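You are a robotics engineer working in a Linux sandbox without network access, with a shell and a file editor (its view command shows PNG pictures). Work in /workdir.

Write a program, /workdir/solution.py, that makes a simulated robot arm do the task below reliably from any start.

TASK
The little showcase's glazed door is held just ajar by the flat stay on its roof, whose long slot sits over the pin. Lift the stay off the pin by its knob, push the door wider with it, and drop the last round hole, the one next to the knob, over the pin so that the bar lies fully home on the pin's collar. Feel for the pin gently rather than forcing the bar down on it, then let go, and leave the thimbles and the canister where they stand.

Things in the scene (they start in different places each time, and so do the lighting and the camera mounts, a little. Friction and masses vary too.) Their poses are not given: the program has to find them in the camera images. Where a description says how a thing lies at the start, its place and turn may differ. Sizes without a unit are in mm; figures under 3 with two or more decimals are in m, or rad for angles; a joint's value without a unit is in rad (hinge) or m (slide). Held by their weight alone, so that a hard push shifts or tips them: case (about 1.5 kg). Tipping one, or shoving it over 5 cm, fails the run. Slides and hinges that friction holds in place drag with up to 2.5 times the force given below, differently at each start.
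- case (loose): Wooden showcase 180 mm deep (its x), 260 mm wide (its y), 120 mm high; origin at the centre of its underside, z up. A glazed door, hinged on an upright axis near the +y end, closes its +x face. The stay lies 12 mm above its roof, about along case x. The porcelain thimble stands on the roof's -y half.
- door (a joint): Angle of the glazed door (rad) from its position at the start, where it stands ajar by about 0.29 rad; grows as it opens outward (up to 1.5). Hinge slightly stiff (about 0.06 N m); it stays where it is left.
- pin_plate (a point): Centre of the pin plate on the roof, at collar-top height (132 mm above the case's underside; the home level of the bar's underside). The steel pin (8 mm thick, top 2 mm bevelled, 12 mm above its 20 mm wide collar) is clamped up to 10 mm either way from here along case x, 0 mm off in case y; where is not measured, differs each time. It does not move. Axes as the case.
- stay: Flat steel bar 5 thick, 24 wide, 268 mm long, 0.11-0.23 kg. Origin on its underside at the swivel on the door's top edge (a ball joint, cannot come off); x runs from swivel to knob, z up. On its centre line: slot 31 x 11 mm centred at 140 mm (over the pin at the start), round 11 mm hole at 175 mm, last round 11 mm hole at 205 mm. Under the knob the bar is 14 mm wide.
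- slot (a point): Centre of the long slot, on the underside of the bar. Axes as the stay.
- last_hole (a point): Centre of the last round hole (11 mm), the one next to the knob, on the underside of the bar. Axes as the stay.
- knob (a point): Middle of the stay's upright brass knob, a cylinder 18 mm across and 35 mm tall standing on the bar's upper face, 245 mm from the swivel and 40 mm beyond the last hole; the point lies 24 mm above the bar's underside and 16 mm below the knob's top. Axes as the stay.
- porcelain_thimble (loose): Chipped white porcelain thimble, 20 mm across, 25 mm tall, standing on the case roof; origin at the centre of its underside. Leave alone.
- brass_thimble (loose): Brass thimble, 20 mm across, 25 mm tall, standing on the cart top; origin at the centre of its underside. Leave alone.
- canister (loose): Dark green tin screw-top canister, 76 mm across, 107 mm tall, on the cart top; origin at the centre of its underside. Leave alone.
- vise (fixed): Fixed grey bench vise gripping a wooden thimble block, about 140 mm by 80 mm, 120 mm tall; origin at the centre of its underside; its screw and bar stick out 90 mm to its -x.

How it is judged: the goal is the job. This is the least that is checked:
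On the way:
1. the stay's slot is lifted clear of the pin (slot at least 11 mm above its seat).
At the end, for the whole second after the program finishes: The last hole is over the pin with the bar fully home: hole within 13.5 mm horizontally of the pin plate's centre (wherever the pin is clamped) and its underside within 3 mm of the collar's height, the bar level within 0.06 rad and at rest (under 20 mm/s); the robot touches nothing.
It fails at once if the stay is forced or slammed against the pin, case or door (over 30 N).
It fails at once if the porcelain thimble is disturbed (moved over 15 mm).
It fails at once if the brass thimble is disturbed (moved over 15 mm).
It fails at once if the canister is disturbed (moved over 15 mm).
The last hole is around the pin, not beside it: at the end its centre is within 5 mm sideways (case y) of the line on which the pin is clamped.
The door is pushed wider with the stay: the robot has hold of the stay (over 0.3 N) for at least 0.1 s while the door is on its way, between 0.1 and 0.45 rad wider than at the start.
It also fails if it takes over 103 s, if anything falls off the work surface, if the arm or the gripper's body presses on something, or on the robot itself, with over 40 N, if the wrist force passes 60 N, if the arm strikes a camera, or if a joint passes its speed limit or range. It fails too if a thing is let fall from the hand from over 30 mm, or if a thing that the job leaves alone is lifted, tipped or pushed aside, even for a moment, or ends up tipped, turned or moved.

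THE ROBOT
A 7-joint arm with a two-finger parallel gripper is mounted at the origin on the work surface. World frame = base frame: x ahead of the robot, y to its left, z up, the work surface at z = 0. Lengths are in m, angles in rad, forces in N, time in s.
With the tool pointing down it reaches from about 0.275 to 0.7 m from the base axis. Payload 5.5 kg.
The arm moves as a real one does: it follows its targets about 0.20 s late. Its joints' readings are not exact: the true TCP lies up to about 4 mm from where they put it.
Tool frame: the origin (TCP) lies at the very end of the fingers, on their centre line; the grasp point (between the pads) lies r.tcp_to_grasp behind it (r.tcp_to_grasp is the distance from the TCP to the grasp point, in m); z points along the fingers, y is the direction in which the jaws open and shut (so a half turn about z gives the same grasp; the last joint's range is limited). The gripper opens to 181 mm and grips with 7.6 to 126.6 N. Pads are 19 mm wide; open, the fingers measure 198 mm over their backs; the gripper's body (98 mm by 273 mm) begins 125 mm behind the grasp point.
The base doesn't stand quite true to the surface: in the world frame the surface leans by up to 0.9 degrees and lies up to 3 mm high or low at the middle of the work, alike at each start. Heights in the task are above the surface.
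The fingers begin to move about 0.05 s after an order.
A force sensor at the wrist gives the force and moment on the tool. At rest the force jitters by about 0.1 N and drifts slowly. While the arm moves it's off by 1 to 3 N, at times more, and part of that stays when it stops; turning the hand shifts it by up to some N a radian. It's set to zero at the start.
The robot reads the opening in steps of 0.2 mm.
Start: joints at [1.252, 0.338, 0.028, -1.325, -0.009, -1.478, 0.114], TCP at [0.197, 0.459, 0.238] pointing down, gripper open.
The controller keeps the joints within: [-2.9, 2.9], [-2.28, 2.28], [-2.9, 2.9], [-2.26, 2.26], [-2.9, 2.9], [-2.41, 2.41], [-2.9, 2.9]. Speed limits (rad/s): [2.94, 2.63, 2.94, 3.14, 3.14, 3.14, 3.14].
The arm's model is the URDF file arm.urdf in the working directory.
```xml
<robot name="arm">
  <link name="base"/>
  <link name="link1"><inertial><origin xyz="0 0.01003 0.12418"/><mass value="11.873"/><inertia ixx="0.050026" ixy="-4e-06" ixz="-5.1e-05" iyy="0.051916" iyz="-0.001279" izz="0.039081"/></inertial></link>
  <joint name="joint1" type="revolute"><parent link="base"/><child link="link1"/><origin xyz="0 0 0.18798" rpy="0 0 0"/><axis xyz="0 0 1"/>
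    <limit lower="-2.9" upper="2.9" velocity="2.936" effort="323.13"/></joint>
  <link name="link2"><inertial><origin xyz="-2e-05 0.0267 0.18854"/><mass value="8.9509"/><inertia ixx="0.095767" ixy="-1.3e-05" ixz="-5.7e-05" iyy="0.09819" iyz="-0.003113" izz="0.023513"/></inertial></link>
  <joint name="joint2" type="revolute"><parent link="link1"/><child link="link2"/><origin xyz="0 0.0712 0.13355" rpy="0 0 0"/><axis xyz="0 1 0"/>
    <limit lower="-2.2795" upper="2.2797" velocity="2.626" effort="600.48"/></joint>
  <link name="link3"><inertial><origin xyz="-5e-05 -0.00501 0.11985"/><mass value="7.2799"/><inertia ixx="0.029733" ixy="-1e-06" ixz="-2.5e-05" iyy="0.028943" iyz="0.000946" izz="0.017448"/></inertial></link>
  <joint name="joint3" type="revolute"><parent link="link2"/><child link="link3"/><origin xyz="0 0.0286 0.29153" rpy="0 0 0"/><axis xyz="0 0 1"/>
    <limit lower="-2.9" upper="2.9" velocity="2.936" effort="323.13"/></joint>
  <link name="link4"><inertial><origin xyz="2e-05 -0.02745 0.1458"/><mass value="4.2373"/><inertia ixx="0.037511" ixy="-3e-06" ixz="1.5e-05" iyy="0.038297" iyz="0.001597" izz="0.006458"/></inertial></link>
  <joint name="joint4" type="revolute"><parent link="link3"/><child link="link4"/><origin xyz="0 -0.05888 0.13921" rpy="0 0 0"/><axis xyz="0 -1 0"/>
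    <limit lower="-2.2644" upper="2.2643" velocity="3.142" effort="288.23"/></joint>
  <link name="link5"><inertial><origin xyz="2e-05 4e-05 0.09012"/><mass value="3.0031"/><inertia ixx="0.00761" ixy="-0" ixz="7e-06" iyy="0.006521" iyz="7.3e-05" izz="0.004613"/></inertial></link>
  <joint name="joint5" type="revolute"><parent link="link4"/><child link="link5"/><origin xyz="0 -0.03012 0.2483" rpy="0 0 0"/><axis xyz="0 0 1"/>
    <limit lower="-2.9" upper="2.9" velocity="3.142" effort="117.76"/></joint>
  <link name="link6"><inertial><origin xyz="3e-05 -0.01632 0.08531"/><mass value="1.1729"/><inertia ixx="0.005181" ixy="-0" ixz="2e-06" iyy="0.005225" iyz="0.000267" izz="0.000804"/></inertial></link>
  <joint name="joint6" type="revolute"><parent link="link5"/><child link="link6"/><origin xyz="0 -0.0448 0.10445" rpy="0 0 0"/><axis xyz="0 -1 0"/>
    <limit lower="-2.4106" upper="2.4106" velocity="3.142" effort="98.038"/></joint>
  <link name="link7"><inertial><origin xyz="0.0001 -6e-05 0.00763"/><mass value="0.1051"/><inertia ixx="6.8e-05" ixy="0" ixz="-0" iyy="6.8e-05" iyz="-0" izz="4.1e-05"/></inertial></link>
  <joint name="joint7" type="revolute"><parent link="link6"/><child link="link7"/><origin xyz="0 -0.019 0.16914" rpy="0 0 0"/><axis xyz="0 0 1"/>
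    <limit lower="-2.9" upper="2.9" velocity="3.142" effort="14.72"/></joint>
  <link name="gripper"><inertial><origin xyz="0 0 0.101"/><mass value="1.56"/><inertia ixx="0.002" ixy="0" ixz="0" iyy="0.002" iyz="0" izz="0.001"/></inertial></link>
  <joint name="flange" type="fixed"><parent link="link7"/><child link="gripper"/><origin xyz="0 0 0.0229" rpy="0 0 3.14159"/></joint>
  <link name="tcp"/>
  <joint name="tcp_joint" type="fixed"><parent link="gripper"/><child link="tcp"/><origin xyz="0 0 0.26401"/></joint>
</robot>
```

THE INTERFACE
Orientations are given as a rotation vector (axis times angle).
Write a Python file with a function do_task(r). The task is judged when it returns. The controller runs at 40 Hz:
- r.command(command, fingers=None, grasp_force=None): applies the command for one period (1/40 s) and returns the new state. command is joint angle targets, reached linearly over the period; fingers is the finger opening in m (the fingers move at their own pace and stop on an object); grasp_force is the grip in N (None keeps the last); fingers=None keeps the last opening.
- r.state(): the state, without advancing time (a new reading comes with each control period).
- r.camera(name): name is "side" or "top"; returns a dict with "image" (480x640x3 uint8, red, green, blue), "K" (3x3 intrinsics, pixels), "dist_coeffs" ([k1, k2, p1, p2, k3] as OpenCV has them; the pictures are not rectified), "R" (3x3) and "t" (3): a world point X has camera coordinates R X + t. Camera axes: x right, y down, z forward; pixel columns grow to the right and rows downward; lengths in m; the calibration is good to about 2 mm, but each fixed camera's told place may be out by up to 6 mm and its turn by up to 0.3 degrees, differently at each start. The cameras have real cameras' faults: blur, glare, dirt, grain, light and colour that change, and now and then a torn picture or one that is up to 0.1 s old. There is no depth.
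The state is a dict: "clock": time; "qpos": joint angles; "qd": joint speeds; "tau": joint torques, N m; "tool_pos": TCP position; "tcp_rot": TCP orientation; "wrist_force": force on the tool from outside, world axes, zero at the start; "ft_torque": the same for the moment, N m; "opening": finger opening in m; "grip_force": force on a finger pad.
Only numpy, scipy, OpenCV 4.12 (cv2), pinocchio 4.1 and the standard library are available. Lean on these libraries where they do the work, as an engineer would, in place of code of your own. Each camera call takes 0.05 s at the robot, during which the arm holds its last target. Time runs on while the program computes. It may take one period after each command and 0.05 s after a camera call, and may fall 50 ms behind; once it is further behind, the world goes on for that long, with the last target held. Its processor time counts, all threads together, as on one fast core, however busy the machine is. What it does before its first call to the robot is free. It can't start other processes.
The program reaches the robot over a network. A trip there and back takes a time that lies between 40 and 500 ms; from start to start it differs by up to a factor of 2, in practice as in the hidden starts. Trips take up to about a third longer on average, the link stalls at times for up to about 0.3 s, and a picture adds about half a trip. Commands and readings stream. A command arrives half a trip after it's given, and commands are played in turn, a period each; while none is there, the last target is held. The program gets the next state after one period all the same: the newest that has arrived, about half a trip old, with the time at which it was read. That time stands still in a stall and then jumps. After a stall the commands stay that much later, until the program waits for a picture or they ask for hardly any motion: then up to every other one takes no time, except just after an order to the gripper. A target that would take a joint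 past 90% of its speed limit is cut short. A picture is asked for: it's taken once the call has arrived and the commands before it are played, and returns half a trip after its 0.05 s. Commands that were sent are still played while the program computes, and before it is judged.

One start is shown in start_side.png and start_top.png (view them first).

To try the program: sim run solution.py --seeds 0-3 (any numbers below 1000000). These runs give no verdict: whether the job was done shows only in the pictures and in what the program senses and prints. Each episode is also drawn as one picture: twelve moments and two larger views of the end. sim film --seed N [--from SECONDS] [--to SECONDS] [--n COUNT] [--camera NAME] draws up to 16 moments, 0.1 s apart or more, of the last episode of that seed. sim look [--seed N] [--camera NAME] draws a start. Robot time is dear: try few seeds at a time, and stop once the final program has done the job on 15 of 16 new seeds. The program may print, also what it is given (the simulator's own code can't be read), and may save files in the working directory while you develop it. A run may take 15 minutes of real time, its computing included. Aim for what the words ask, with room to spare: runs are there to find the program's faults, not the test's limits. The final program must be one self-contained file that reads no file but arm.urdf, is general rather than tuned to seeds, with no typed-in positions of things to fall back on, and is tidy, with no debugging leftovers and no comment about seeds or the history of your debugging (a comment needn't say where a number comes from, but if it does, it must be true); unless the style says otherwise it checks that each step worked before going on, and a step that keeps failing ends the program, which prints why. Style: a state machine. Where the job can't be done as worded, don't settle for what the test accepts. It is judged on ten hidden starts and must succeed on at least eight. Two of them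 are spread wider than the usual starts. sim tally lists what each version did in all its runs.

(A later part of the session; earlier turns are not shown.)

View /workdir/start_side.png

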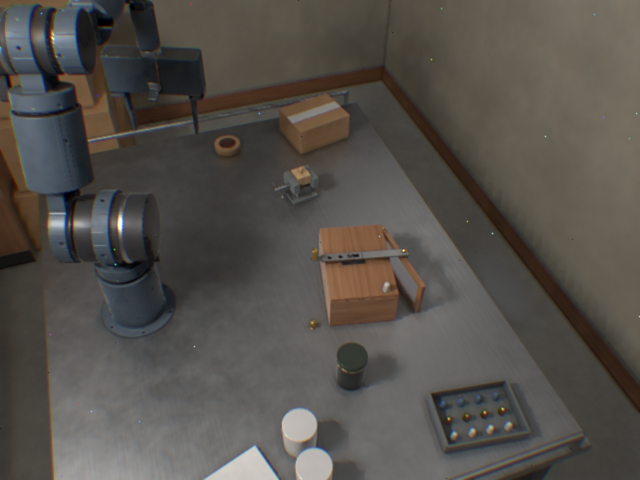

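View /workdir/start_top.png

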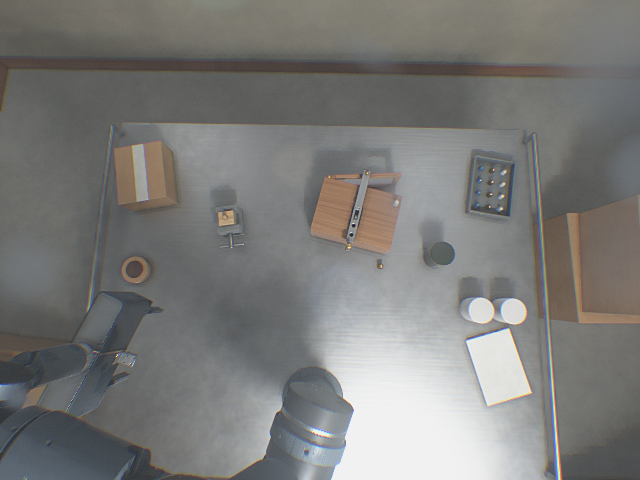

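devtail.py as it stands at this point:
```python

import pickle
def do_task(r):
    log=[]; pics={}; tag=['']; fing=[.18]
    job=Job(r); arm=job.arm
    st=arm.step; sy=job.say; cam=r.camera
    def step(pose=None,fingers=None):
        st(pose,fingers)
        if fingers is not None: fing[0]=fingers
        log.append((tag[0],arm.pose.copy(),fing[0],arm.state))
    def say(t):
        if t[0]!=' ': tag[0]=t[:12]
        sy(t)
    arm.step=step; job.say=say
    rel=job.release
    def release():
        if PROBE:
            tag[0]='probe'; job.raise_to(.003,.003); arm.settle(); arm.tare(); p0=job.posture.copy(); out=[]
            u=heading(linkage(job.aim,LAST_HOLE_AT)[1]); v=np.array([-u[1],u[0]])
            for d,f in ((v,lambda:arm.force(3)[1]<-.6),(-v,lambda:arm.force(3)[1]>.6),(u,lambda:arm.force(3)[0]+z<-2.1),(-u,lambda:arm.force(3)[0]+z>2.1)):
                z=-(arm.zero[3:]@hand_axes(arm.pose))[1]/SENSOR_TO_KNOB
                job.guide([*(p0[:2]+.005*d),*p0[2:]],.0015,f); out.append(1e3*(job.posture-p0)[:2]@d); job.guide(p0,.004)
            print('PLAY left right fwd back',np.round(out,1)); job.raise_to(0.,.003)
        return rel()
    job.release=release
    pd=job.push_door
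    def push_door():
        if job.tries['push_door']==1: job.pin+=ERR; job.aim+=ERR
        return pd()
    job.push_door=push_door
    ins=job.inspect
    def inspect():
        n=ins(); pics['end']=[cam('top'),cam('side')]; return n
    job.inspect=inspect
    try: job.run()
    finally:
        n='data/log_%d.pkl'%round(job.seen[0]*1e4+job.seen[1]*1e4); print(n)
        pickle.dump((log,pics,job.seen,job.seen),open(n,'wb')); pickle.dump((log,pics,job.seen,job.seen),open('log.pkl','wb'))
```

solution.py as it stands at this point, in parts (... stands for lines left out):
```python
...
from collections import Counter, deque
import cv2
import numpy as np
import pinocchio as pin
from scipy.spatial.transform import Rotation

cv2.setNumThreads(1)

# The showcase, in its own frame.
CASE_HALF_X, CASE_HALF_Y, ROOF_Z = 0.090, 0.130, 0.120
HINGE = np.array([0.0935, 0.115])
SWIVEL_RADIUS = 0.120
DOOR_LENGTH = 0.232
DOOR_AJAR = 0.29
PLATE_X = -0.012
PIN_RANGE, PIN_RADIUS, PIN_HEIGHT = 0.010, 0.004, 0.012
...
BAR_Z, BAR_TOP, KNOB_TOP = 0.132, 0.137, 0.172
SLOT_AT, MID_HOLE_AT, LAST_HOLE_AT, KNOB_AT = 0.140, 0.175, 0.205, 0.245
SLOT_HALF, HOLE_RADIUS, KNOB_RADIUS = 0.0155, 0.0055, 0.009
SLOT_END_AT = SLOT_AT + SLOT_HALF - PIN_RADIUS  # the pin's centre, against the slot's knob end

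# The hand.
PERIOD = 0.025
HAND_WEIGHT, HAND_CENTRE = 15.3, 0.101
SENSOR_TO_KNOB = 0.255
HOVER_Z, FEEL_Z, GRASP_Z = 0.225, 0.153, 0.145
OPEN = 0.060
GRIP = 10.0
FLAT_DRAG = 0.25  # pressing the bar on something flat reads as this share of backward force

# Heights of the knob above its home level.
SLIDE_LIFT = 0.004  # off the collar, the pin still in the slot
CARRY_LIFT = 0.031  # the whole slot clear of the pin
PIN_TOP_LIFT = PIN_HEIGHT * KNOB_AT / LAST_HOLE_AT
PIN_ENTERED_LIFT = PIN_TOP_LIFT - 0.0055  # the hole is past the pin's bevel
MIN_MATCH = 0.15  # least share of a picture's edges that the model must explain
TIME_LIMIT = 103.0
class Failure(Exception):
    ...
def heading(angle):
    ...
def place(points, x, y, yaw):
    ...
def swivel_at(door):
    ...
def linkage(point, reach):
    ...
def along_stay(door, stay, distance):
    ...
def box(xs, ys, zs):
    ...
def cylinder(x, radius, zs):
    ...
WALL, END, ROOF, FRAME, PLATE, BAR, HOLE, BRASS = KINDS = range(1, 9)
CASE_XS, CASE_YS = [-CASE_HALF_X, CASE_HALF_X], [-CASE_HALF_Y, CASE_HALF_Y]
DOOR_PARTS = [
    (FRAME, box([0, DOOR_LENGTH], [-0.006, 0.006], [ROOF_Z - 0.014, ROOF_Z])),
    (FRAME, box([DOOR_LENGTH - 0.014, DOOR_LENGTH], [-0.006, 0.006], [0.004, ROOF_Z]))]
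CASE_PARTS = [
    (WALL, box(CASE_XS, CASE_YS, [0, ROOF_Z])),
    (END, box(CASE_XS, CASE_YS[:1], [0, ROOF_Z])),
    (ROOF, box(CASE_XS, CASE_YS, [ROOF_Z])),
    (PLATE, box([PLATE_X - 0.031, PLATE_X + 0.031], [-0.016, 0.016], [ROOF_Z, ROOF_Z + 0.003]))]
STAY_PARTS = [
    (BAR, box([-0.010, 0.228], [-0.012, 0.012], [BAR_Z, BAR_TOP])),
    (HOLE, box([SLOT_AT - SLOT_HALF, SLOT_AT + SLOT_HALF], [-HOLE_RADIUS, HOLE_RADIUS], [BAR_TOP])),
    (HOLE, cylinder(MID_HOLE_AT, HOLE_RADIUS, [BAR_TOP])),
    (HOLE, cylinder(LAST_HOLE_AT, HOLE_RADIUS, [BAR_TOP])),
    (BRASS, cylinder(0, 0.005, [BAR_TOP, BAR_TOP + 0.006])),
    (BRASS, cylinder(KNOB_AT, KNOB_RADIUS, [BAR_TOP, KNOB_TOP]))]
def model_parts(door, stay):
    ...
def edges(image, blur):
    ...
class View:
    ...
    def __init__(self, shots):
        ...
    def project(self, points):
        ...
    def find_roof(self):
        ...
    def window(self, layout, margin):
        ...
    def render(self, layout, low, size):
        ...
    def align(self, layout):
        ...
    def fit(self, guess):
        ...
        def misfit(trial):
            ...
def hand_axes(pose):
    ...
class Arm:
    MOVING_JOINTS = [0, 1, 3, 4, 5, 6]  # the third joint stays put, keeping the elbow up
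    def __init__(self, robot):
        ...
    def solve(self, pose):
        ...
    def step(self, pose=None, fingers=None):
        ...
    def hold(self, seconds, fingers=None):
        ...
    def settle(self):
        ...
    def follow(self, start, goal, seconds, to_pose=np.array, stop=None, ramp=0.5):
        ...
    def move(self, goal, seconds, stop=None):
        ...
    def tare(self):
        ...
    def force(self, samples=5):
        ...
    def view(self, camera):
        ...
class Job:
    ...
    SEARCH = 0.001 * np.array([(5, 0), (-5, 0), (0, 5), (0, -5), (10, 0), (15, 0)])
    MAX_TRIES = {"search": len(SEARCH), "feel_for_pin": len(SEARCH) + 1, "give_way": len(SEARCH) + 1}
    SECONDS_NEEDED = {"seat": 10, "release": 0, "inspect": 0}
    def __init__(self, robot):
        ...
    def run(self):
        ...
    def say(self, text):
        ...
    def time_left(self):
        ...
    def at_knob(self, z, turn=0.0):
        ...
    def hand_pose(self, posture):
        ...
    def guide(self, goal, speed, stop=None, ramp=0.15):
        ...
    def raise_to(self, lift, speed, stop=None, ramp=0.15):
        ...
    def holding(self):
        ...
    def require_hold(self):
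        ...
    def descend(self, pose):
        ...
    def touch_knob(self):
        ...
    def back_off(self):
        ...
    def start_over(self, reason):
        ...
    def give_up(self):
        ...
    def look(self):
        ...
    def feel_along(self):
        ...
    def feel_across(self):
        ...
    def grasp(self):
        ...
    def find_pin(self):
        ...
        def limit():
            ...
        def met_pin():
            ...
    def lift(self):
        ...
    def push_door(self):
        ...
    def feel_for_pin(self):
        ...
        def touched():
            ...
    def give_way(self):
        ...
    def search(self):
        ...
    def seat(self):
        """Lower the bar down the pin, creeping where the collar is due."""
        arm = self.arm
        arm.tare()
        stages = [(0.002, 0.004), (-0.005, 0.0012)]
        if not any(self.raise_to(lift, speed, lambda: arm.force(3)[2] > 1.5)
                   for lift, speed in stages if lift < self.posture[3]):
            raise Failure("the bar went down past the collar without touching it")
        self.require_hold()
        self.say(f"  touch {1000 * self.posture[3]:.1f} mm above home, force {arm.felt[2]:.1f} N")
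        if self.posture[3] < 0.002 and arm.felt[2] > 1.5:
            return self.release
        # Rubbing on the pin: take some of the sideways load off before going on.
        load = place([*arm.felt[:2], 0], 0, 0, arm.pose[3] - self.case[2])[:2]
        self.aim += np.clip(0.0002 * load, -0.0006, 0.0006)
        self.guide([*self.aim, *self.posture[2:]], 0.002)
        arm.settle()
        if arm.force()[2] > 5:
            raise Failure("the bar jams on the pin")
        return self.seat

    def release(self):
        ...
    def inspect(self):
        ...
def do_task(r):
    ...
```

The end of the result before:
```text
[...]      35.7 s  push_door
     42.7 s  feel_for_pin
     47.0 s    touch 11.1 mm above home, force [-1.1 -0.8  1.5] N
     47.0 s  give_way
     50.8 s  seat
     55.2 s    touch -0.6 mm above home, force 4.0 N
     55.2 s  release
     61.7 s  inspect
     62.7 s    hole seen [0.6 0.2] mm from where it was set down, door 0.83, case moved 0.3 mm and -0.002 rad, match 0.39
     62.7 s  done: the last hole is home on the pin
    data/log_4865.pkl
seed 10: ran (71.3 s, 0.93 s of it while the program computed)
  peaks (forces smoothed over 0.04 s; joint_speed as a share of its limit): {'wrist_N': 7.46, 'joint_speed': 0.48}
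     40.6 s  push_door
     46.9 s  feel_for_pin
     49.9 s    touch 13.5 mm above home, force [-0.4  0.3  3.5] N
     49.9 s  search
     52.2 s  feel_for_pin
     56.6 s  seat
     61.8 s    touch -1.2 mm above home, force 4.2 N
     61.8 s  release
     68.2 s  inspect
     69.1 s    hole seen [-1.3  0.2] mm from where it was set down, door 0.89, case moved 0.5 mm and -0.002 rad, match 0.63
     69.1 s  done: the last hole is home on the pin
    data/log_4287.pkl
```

```bash
cd /workdir; python - <<'E'
s=open('solution.py').read()
a='''        self.say(f"  touch {1000 * self.posture[3]:.1f} mm above home, force {arm.felt[2]:.1f} N")
        if self.posture[3] < 0.002 and arm.felt[2] > 1.5:
'''
assert a in s
s=s.replace(a,'''        arm.hold(0.2)
        pressure = max(arm.felt[2], arm.force()[2])
        self.say(f"  touch {1000 * self.posture[3]:.1f} mm above home, force {pressure:.1f} N")
        if self.posture[3] < 0.002 and pressure > 1.2:
''')
s=s.replace("# The showcase, in its own frame.","# The showcase, in its own frame.  The hinge, door and plate figures are measured from camera pictures.")
open('solution.py','w').write(s)
E
sed -n '/^# -.* the arm/,$p' solution.py; sim run solution.py --seeds 100-103 | grep -v ' s  [a-z_]*$'
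```

```text
# ---------------------------------------------------------------- the arm
# A hand pose is (x, y, z, yaw, pitch) with the fingers down and the jaws across the yaw.

def hand_axes(pose):
    return Rotation.from_euler("ZY", pose[3:]).as_matrix()


class Arm:
    MOVING_JOINTS = [0, 1, 3, 4, 5, 6]  # the third joint stays put, keeping the elbow up

    def __init__(self, robot):
        self.model = pin.buildModelFromUrdf("arm.urdf")
        self.data = self.model.createData()
        self.tcp = self.model.getFrameId("tcp")
        self.robot = robot
        self.state = robot.state()
        self.joints = np.array(self.state["qpos"])
        ahead = Rotation.from_rotvec(self.state["tcp_rot"]).apply([1, 0, 0])
        self.pose = np.array([*self.state["tool_pos"], np.arctan2(ahead[1], ahead[0]), 0.0])
        self.wrenches = deque(maxlen=12)
        self.zero = np.zeros(6)
        self.felt = np.zeros(3)

    def solve(self, pose):
        goal = pin.SE3(hand_axes(pose) @ np.diag([1.0, -1.0, -1.0]), np.array(pose[:3]))
        joints = self.joints.copy()
        for _ in range(20):
            pin.framesForwardKinematics(self.model, self.data, joints)
            error = pin.log6(self.data.oMf[self.tcp].actInv(goal)).vector
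            if np.linalg.norm(error) < 1e-6 and np.all(abs(joints) < self.model.upperPositionLimit - 0.02):
                return joints
            jacobian = pin.computeFrameJacobian(self.model, self.data, joints, self.tcp)
            joints[self.MOVING_JOINTS] += np.linalg.solve(jacobian[:, self.MOVING_JOINTS], error)
        raise Failure(f"the hand cannot reach {np.round(pose, 3)}")

    def step(self, pose=None, fingers=None):
        if pose is not None:
            self.joints, self.pose = self.solve(pose), np.array(pose)
        self.state = self.robot.command(self.joints, fingers, None if fingers is None else GRIP)
        fingers_axis = Rotation.from_rotvec(self.state["tcp_rot"]).apply([0, 0, 1])
        own_moment = np.cross(HAND_CENTRE * fingers_axis, [0, 0, -HAND_WEIGHT])
        self.wrenches.append(np.concatenate([self.state["wrist_force"], self.state["ft_torque"] - own_moment]))

    def hold(self, seconds, fingers=None):
        self.step(fingers=fingers)
        for _ in range(round(seconds / PERIOD)):
            self.step()

    def settle(self):
        """Wait until fresh readings show the hand at rest on its target."""
        still = 0
        for _ in range(round(1.5 / PERIOD)):
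            clock = self.state["clock"]
            self.step()
            there = np.linalg.norm(self.state["tool_pos"] - self.pose[:3]) < 0.0005
            still = still + (self.state["clock"] > clock) if there and abs(self.state["qd"]).max() < 0.01 else 0
            if still >= self.wrenches.maxlen:
                return

    def follow(self, start, goal, seconds, to_pose=np.array, stop=None, ramp=0.5):
        """Go from start to goal, speeding up and slowing down over `ramp` of the time each.

        If `stop` fires, the target falls back to where the lagging hand was at that moment,
        and `felt` keeps the force that followed.  Returns the point reached and whether it fired.
        """
        count = max(round(seconds / PERIOD), 2)
        times = (np.arange(count) + 0.5) / count
        speeds = np.sin(np.pi / 2 * np.minimum(np.minimum(times, 1 - times) / ramp, 1)) ** 2
        points = start + np.outer(np.cumsum(speeds) / speeds.sum(), goal - start)
        targets = []
        for point in points:
            self.step(to_pose(point))
            targets.append(self.pose[:3])
            if stop and stop():
                reached = points[np.argmin(np.linalg.norm(targets - self.state["tool_pos"], axis=1))]
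                for share in (0.25, 0.5, 0.75, 1, 1, 1, 1):
                    self.step(to_pose(point + share * (reached - point)))
                self.felt = self.force(7)
                return reached, True
        return goal, False

    def move(self, goal, seconds, stop=None):
        return self.follow(self.pose, np.array(goal), seconds, stop=stop)[1]

    def tare(self):
        self.zero = np.mean(self.wrenches, axis=0)

    def force(self, samples=5):
        """Force on the fingers: ahead, left, up.  The moment gives the first two with less noise."""
        wrench = np.median(list(self.wrenches)[-samples:], axis=0) - self.zero
        force, moment = wrench.reshape(2, 3) @ hand_axes(self.pose)
        return np.array([-moment[1] / SENSOR_TO_KNOB, moment[0] / SENSOR_TO_KNOB, force[2]])

    def view(self, camera):
        shots = [self.robot.camera(camera) for _ in range(3)]
        self.step()
        return View(shots)


# ---------------------------------------------------------------- the job

class Job:
    """A state machine: each state does one step, checks it and returns the next state.

    While the knob is held, the bar's posture is (x, y, reach, lift): the point of the
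    bar `reach` from the swivel is over (x, y) of the case, and the knob is `lift` above home.
    """

    # Where else to feel for the pin, along and across the case, from the place first tried.
    SEARCH = 0.001 * np.array([(5, 0), (-5, 0), (0, 5), (0, -5), (10, 0), (15, 0)])
    MAX_TRIES = {"search": len(SEARCH), "feel_for_pin": len(SEARCH) + 1, "give_way": len(SEARCH) + 1}
    SECONDS_NEEDED = {"seat": 10, "release": 0, "inspect": 0}

    def __init__(self, robot):
        self.arm = Arm(robot)
        self.parked = self.arm.pose.copy()
        self.tries = Counter()
        self.seen = None      # layout as the top camera saw it
        self.case = None      # (x, y, yaw) of the case, as the arm finds it
        self.door = self.stay = None
        self.posture = None
        self.pin = None       # where the slot's end met the pin, in the case frame
        self.aim = None       # where the last hole is to be lowered
        self.push = None      # the pin's push on the bar, along and across it

    def run(self):
        state = self.look
        try:
            while state:
                name = state.__name__
                self.tries[name] += 1
                if self.tries[name] > self.MAX_TRIES.get(name, 3):
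                    raise Failure(f"step '{name}' keeps failing")
                if self.time_left() < self.SECONDS_NEEDED.get(name, 16):
                    raise Failure(f"no time left for step '{name}'")
                self.say(name)
                state = state()
        except Failure as failure:
            self.say(f"FAILED: {failure}")
            self.give_up()

    def say(self, text):
        print(f"{self.arm.state['clock']:5.1f} s  {text}")

    # -- helpers

    def time_left(self):
        return TIME_LIMIT - self.arm.state["clock"]

    def at_knob(self, z, turn=0.0):
        knob = along_stay(self.door, self.stay, KNOB_AT)
        return np.array([*place([*knob, z], *self.case), self.case[2] + self.stay + turn, 0.0])

    def hand_pose(self, posture):
        """The hand pose that goes with a posture: the hand turns and tilts with the bar."""
        x, y, reach, lift = posture
        pitch = np.arcsin(lift / KNOB_AT)
        cos, sin, above = np.cos(pitch), np.sin(pitch), GRASP_Z - BAR_Z
        door, stay = linkage(np.array([x, y]), reach * cos)
        tips = [*along_stay(door, stay, KNOB_AT * cos - above * sin), BAR_Z + lift + above * cos]
        return np.array([*place(tips, *self.case), self.case[2] + stay, pitch])

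    def guide(self, goal, speed, stop=None, ramp=0.15):
        """Move the held bar to a posture; True if `stop` cut the move short."""
        goal = np.array(goal)
        distance = np.linalg.norm((self.hand_pose(goal) - self.hand_pose(self.posture))[:3])
        seconds = max(distance / speed + ramp, 2 * ramp)
        self.posture, stopped = self.arm.follow(self.posture, goal, seconds, self.hand_pose, stop, ramp / seconds)
        return stopped

    def raise_to(self, lift, speed, stop=None, ramp=0.15):
        return self.guide([*self.posture[:3], lift], speed, stop, ramp)

    def holding(self):
        return abs(self.arm.state["opening"] - 2 * KNOB_RADIUS) < 0.002 and self.arm.state["grip_force"] > GRIP / 2

    def require_hold(self):
        if not self.holding():
            raise Failure("the knob slipped from the fingers")

    def descend(self, pose):
        """Bring the open fingers down beside the knob; False if they land on something."""
        self.arm.tare()
        blocked = self.arm.move(pose, 0.5 + 20 * abs(self.arm.pose[2] - pose[2]), lambda: self.arm.force()[2] > 6)
        if not blocked:
            self.arm.settle()
        return not blocked and self.arm.state["grip_force"] < 0.03

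    def touch_knob(self):
        """Close the fingers until one brushes the knob, and move the case estimate to match."""
        arm = self.arm
        arm.tare()
        for opening in np.arange(OPEN, KNOB_RADIUS, -0.008 * PERIOD):
            arm.step(fingers=opening)
            if arm.state["grip_force"] > 0.03:
                break
        else:
            arm.hold(0.6, OPEN)
            return False
        offset = max(arm.state["opening"] / 2 - KNOB_RADIUS, 0)
        side = arm.state["grip_force"] * arm.force(1)[1]
        for _ in range(round(0.6 / PERIOD)):
            arm.step(fingers=OPEN)
            side += arm.state["grip_force"] * arm.force(1)[1]
        offset *= np.sign(side)
        self.case[:2] += offset * hand_axes(arm.pose)[:2, 1]
        self.say(f"  knob is {1000 * offset:+.1f} mm from the middle of the jaws")
        return True

    def back_off(self):
        """Rise clear of the knob with open fingers."""
        self.arm.hold(0.6, OPEN)
        self.arm.move([*self.arm.pose[:2], HOVER_Z, *self.arm.pose[3:]], 1.5)

    def start_over(self, reason):
        self.say(f"  {reason}")
        self.back_off()
        self.arm.move(self.parked, 3.0)
        self.arm.settle()
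        return self.look

    def give_up(self):
        """Set the bar down, if it is held, before letting go."""
        if self.posture is not None and self.holding():
            self.raise_to(-0.002, 0.006, lambda: self.arm.force()[2] > 3)
        if self.arm.pose[2] < HOVER_Z - 0.01:
            self.back_off()

    # -- states

    def look(self):
        top, side = self.arm.view("top"), self.arm.view("side")
        self.seen, score = top.fit([*top.find_roof(), DOOR_AJAR, 0.0])
        if score < MIN_MATCH:
            self.say(f"  no showcase in the top view (match {score:.2f})")
            return self.look
        layout = self.seen.copy()
        other, other_score = side.fit(self.seen)
        if other_score > 0.3 and np.all(abs(other - layout)[:3] < [0.03, 0.03, 0.03]):
            layout[:3] += 0.3 * (other - layout)[:3]
        self.case, self.door, self.stay = layout[:3], layout[3], layout[4]
        self.say(f"  case at {np.round(self.case, 3)}, door {self.door:.3f}, stay {self.stay:.3f},"
                 f" match {score:.2f} and {other_score:.2f}")
        slot = along_stay(self.door, self.stay, SLOT_AT)
        if abs(slot[0] - PLATE_X) > 2 * SLOT_HALF - PIN_RADIUS or abs(slot[1]) > HOLE_RADIUS:
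            self.say("  the slot is not over the pin")
            return self.look
        self.stay = np.arcsin(swivel_at(self.door)[1] / SLOT_AT)  # the pin holds the slot on the case's x axis
        return self.feel_along

    def feel_along(self):
        """Find the knob along the bar, with the jaws turned that way."""
        x, y, _, yaw, _ = self.at_knob(HOVER_Z)
        turn = np.copysign(np.pi / 2, np.arctan2(y, x) - yaw + 0.3)
        self.arm.step(fingers=OPEN)
        self.arm.move(self.at_knob(HOVER_Z, turn), 3.2)
        self.arm.settle()
        if not self.descend(self.at_knob(FEEL_Z, turn)) or not self.touch_knob():
            return self.start_over("the knob is not between the fingers")
        return self.feel_across

    def feel_across(self):
        """Turn the jaws across the bar and find the knob that way."""
        self.arm.move(self.at_knob(FEEL_Z), 2.0)
        if not self.descend(self.at_knob(GRASP_Z)) or not self.touch_knob():
            return self.start_over("the knob is not between the fingers")
        return self.grasp

    def grasp(self):
        arm = self.arm
        arm.move(self.at_knob(GRASP_Z), 1.0)
        arm.settle()
        arm.tare()
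        opening = OPEN
        while opening > 2 * KNOB_RADIUS - 0.002:
            opening -= PERIOD * (0.025 if opening > 2 * KNOB_RADIUS + 0.006 else 0.010)
            arm.step(fingers=opening)
            if abs(arm.force(3)[1]) > 1.0:
                self.say("  the knob is off centre")
                arm.hold(0.6, OPEN)
                return self.feel_across
        arm.hold(0.8, 0.0)
        if not self.holding():
            return self.start_over("the fingers did not close on the knob")
        self.posture = np.array([*along_stay(self.door, self.stay, SLOT_END_AT), SLOT_END_AT, 0.0])
        return self.find_pin

    def find_pin(self):
        """Slide the bar towards the door until the end of the slot meets the pin."""
        arm = self.arm
        self.raise_to(SLIDE_LIFT, 0.0025)
        arm.settle()
        drags = []

        def limit():
            """A little above the door's own drag, and below what shifts the case."""
            door_drag = np.median(drags[-70:-20]) if len(drags) > 80 else np.inf
            return min(2.0, max(door_drag, 0.3) + 0.7)

        def met_pin():
            drags.append(-arm.force(3)[0])
            return drags[-1] > limit()

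        for _ in range(5):
            if not self.guide([PLATE_X + PIN_RANGE + 0.005, 0, SLOT_END_AT, SLIDE_LIFT], 0.002, met_pin):
                raise Failure("the end of the slot never met the pin")
            if -arm.felt[0] > limit() - 0.2:
                break
        else:
            raise Failure("the slot's end gives no steady touch")
        self.pin = self.posture[:2].copy()
        self.aim = self.pin.copy()
        self.say(f"  pin is {1000 * (self.pin[0] - PLATE_X):+.1f} mm from the middle of its plate,"
                 f" felt with {-arm.felt[0]:.1f} N")
        self.guide([*self.pin, SLOT_END_AT - 0.004, SLIDE_LIFT], 0.004)
        return self.lift

    def lift(self):
        if self.raise_to(CARRY_LIFT, 0.015, lambda: self.arm.force(9)[2] < -7, ramp=0.6):
            self.say("  the bar sticks on the pin")
            self.raise_to(SLIDE_LIFT, 0.005)
            return self.lift
        self.arm.settle()
        self.require_hold()
        return self.push_door

    def push_door(self):
        blocked = self.guide([*self.aim, LAST_HOLE_AT, self.posture[3]], 0.015,
                             lambda: np.linalg.norm(self.arm.force(9)[:2]) > 4, ramp=0.6)
        self.require_hold()
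        if blocked:
            self.say("  the bar meets something; lifting it higher")
            self.guide(self.posture + [0, 0, -0.004, 0.004], 0.005)
            return self.push_door
        self.raise_to(PIN_TOP_LIFT + 0.004, 0.010, ramp=0.4)
        self.arm.settle()
        return self.feel_for_pin

    def feel_for_pin(self):
        """Creep down past the height of the pin's top."""
        arm = self.arm
        arm.tare()
        forces = deque([np.zeros(3)] * 22, maxlen=22)

        def touched():
            forces.append(arm.force(3))
            return forces[-1][2] > 1.5

        if not self.raise_to(PIN_ENTERED_LIFT, 0.002, touched):
            return self.seat
        ahead, left, up = arm.felt - np.median(list(forces)[:10], axis=0)
        self.say(f"  touch {1000 * self.posture[3]:.1f} mm above home, force {np.round([ahead, left, up], 1)} N")
        self.push = np.array([ahead + FLAT_DRAG * up, left])
        return self.give_way if np.linalg.norm(self.push) > 0.25 * up else self.search

    def give_way(self):
        """The rim of the hole is on the pin's bevel: move the way it pushes, and carry on down."""
        arm = self.arm
        direction = place([*self.push, 0], 0, 0, arm.pose[3] - self.case[2])[:2]
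        self.aim += 0.0015 * direction / np.linalg.norm(direction)
        self.guide([*self.aim, *self.posture[2:]], 0.002)
        arm.hold(0.5)
        blocked = self.raise_to(PIN_ENTERED_LIFT - 0.001, 0.0015, lambda: arm.force()[2] > 5)
        return self.search if blocked else self.seat

    def search(self):
        """The bar came down on top of the pin: lift it and try the next place."""
        self.aim = self.pin + self.SEARCH[self.tries["search"] - 1]
        self.raise_to(PIN_TOP_LIFT + 0.003, 0.006)
        self.guide([*self.aim, *self.posture[2:]], 0.008)
        self.arm.settle()
        self.require_hold()
        return self.feel_for_pin

    def seat(self):
        """Lower the bar down the pin, creeping where the collar is due."""
        arm = self.arm
        arm.tare()
        stages = [(0.002, 0.004), (-0.005, 0.0012)]
        if not any(self.raise_to(lift, speed, lambda: arm.force(3)[2] > 1.5)
                   for lift, speed in stages if lift < self.posture[3]):
            raise Failure("the bar went down past the collar without touching it")
        self.require_hold()
        arm.hold(0.2)
        pressure = max(arm.felt[2], arm.force()[2])
        self.say(f"  touch {1000 * self.posture[3]:.1f} mm above home, force {pressure:.1f} N")
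        if self.posture[3] < 0.002 and pressure > 1.2:
            return self.release
        # Rubbing on the pin: take some of the sideways load off before going on.
        load = place([*arm.felt[:2], 0], 0, 0, arm.pose[3] - self.case[2])[:2]
        self.aim += np.clip(0.0002 * load, -0.0006, 0.0006)
        self.guide([*self.aim, *self.posture[2:]], 0.002)
        arm.settle()
        if arm.force()[2] > 5:
            raise Failure("the bar jams on the pin")
        return self.seat

    def release(self):
        self.arm.hold(0.5, 2 * KNOB_RADIUS + 0.006)
        self.back_off()
        self.posture = None
        if self.arm.state["grip_force"] > 0.03 or self.arm.state["opening"] < OPEN - 0.005:
            raise Failure("the fingers did not let go")
        if self.time_left() < 13:
            self.say("done: the bar was felt to be home; no time is left to look at it")
            return None
        self.arm.move(self.parked, 3.0)
        self.arm.settle()
        return self.inspect

    def inspect(self):
        """With the arm out of the way, check that the hole has stayed over the pin."""
        layout, score = self.arm.view("top").fit([*self.seen[:3], *linkage(self.aim, LAST_HOLE_AT)])
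        error = along_stay(*layout[3:], LAST_HOLE_AT) - self.aim
        self.say(f"  hole seen {np.round(1000 * error, 1)} mm from where it was set down, door {layout[3]:.2f},"
                 f" case moved {1000 * np.linalg.norm(layout[:2] - self.seen[:2]):.1f} mm"
                 f" and {layout[2] - self.seen[2]:+.3f} rad, match {score:.2f}")
        if score < MIN_MATCH or np.linalg.norm(error) > 0.006:
            return self.inspect
        self.say("done: the last hole is home on the pin")
        return None


def do_task(r):
    Job(r).run()
seed 100: ran (68.14 s, 1.19 s of it while the program computed)
  peaks (forces smoothed over 0.04 s; joint_speed as a share of its limit): {'wrist_N': 7.47, 'joint_speed': 0.48}
  printed:
      1.8 s    case at [ 0.547  0.036 -0.274], door 0.287, stay -0.004, match 0.56 and 0.51
     13.9 s    knob is -4.8 mm from the middle of the jaws
     21.7 s    knob is +7.6 mm from the middle of the jaws
     38.0 s    pin is +4.3 mm from the middle of its plate, felt with 3.3 N
     59.1 s    touch -0.8 mm above home, force 8.3 N
     66.3 s    hole seen [-1.2 -0. ] mm from where it was set down, door 0.95, case moved 0.6 mm and -0.001 rad, match 0.50
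     66.3 s  done: the last hole is home on the pin
seed 101: ran (73.8 s, 1.3 s of it while the program computed)
  peaks (forces smoothed over 0.04 s; joint_speed as a share of its limit): {'wrist_N': 5.37, 'joint_speed': 0.48}
  printed:
      1.6 s    case at [ 0.638 -0.021  0.05 ], door 0.279, stay 0.003, match 0.58 and 0.70
     14.5 s    knob is -4.0 mm from the middle of the jaws
     23.4 s    knob is -2.3 mm from the middle of the jaws
     43.3 s    pin is +8.8 mm from the middle of its plate, felt with 2.9 N
     64.8 s    touch -1.4 mm above home, force 5.9 N
     72.2 s    hole seen [ 0.5 -1.1] mm from where it was set down, door 1.01, case moved 0.5 mm and -0.001 rad, match 0.42
     72.2 s  done: the last hole is home on the pin
seed 102: ran (73.86 s, 0.8 s of it while the program computed)
  peaks (forces smoothed over 0.04 s; joint_speed as a share of its limit): {'wrist_N': 6.65, 'joint_speed': 0.48}
  printed:
      1.9 s    case at [ 0.593  0.02  -0.13 ], door 0.294, stay 0.007, match 0.57 and 0.58
     15.1 s    knob is +0.9 mm from the middle of the jaws
     24.1 s    knob is -2.2 mm from the middle of the jaws
     43.8 s    pin is +9.8 mm from the middle of its plate, felt with 2.6 N
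     64.8 s    touch -0.8 mm above home, force 6.1 N
     72.2 s    hole seen [ 0.2 -1.6] mm from where it was set down, door 1.02, case moved 0.9 mm and -0.000 rad, match 0.56
     72.2 s  done: the last hole is home on the pin
seed 103: ran (66.94 s, 0.88 s of it while the program computed)
  peaks (forces smoothed over 0.04 s; joint_speed as a share of its limit): {'wrist_N': 5.93, 'joint_speed': 0.48}
  printed:
      1.4 s    case at [ 0.54  -0.044  0.215], door 0.285, stay 0.001, match 0.60 and 0.53
     14.9 s    knob is +0.7 mm from the middle of the jaws
     20.8 s    knob is -14.5 mm from the middle of the jaws
     37.1 s    pin is +4.1 mm from the middle of its plate, felt with 3.1 N
     58.2 s    touch -1.1 mm above home, force 5.7 N
     65.3 s    hole seen [-0.3 -0.5] mm from where it was set down, door 0.96, case moved 0.4 mm and -0.003 rad, match 0.55
     65.3 s  done: the last hole is home on the pin
seed 100 drawn, picture: /workdir/pics/film_29_100.png
seed 101 drawn, picture: /workdir/pics/film_29_101.png
seed 102 drawn, picture: /workdir/pics/film_29_102.png
seed 103 drawn, picture: /workdir/pics/film_29_103.png
4 run
```

```bash
cd /workdir; python - <<'E'
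s=open('solution.py').read()
def rep(a,b):
    global s
    assert s.count(a)==1,a
    s=s.replace(a,b)
rep("OPEN = 0.060\n","OPEN, WIDE_OPEN = 0.064, 0.084\nPAD_REACH = 0.013  # a knob further than this to the side only grazes the pad's edge\n")
a=s.index('    def touch_knob(self):'); b=s.index('    def back_off(self):')
s=s[:a]+'''    def touch_knob(self, gap):
        """Close the fingers until one brushes the knob, and move the case estimate to match.

        Returns how far the knob is from the middle of the jaws, or None if they meet nothing.
        """
        arm = self.arm
        arm.tare()
        for opening in np.arange(gap, KNOB_RADIUS, -0.008 * PERIOD):
            arm.step(fingers=opening)
            if arm.state["grip_force"] > 0.03:
                break
        else:
            self.say("  the knob is not between the fingers")
            return None
        offset = max(arm.state["opening"] / 2 - KNOB_RADIUS, 0)
        side = arm.state["grip_force"] * arm.force(1)[1]
        for _ in range(round(0.6 / PERIOD)):
            arm.step(fingers=gap)
            side += arm.state["grip_force"] * arm.force(1)[1]
        self.case[:2] += np.sign(side) * offset * hand_axes(arm.pose)[:2, 1]
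        self.say(f"  knob is {1000 * np.sign(side) * offset:+.1f} mm from the middle of the jaws")
        return offset

'''+s[b:]
a=s.index('    def feel_along(self):'); b=s.index('    def grasp(self):')
s=s[:a]+'''    def approach(self):
        x, y, _, yaw, _ = self.at_knob(HOVER_Z)
        self.turn = np.copysign(np.pi / 2, np.arctan2(y, x) - yaw + 0.3)  # the way that spares the last joint
        self.arm.step(fingers=OPEN)
        self.arm.move(self.at_knob(HOVER_Z, self.turn), 3.2)
        self.arm.settle()
        if not self.descend(self.at_knob(FEEL_Z, self.turn)):
            return self.start_over("the fingers landed on something")
        return self.feel_along

    def feel_along(self):
        """Find the knob along the bar, with the jaws turned that way."""
        self.gap = OPEN
        if self.touch_knob(self.gap) is None:
            self.gap = WIDE_OPEN
            self.arm.hold(0.8, self.gap)
        return self.feel_across

    def feel_across(self):
        """Turn the jaws across the bar and find the knob that way."""
        self.arm.move(self.at_knob(FEEL_Z), 2.0)
        offset = self.touch_knob(self.gap) if self.descend(self.at_knob(GRASP_Z)) else None
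        if offset is None:
            return self.start_over("the knob is not where it was seen")
        return self.grasp if offset < PAD_REACH and self.gap == OPEN else self.turn_back

    def turn_back(self):
        """The touch along the bar missed or grazed the knob; now that the side is known, repeat it."""
        self.arm.move(self.at_knob(FEEL_Z), 0.8)
        self.arm.step(fingers=OPEN)
        self.arm.move(self.at_knob(FEEL_Z, self.turn), 1.8)
        self.arm.settle()
        return self.feel_along

'''+s[b:]
rep("CASE_X_AXIS" if False else "case's x axis\n        return self.feel_along","case's x axis\n        return self.approach")
rep("        self.posture = None\n        self.pin","        self.turn = None      # quarter turn that brings the jaws along the bar\n        self.gap = OPEN       # opening from which the fingers feel for the knob\n        self.posture = None\n        self.pin")
rep("(0.025 if opening","(0.030 if opening")
rep('{"seat": 10,','{"feel_for_pin": 14, "give_way": 13, "seat": 9.5,')
open('solution.py','w').write(s)
d=open('devtail.py').read()
d=d.replace("    ins=job.inspect","""    ap=job.approach
    def approach():
        job.case[:2]+=BIAS; return ap()
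    job.approach=approach
    ins=job.inspect""")
open('devtail.py','w').write(d)
E
(cat solution.py; echo "PROBE=False; ERR=np.zeros(2); BIAS=np.array([.003,.008])"; cat devtail.py) > dev.py; sim run dev.py --seeds 103
```

```text
seed 103: ran (89.94 s, 1.07 s of it while the program computed)
  peaks (forces smoothed over 0.04 s; joint_speed as a share of its limit): {'wrist_N': 6.95, 'joint_speed': 0.53}
  printed:
      0.0 s  look
      1.4 s    case at [ 0.54  -0.044  0.215], door 0.285, stay 0.001, match 0.60 and 0.53
      1.4 s  approach
      8.9 s  feel_along
     15.8 s    the knob is not between the fingers
     16.6 s  feel_across
     23.7 s    knob is -21.6 mm from the middle of the jaws
     23.7 s  turn_back
     27.2 s  feel_along
     33.2 s    knob is -2.4 mm from the middle of the jaws
     33.2 s  feel_across
     43.2 s    knob is +1.0 mm from the middle of the jaws
     43.2 s  grasp
     48.6 s  find_pin
     59.5 s    pin is +2.8 mm from the middle of its plate, felt with 3.0 N
     60.7 s  lift
     63.7 s  push_door
     70.4 s  feel_for_pin
     75.3 s  seat
     80.6 s    touch -1.2 mm above home, force 6.6 N
     80.6 s  release
     87.0 s  inspect
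     87.8 s    hole seen [0.9 1. ] mm from where it was set down, door 0.96, case moved 0.4 mm and -0.002 rad, match 0.56
     87.8 s  done: the last hole is home on the pin
    data/log_4997.pkl
seed 103 drawn, picture: /workdir/pics/film_30_103.png
1 run
```

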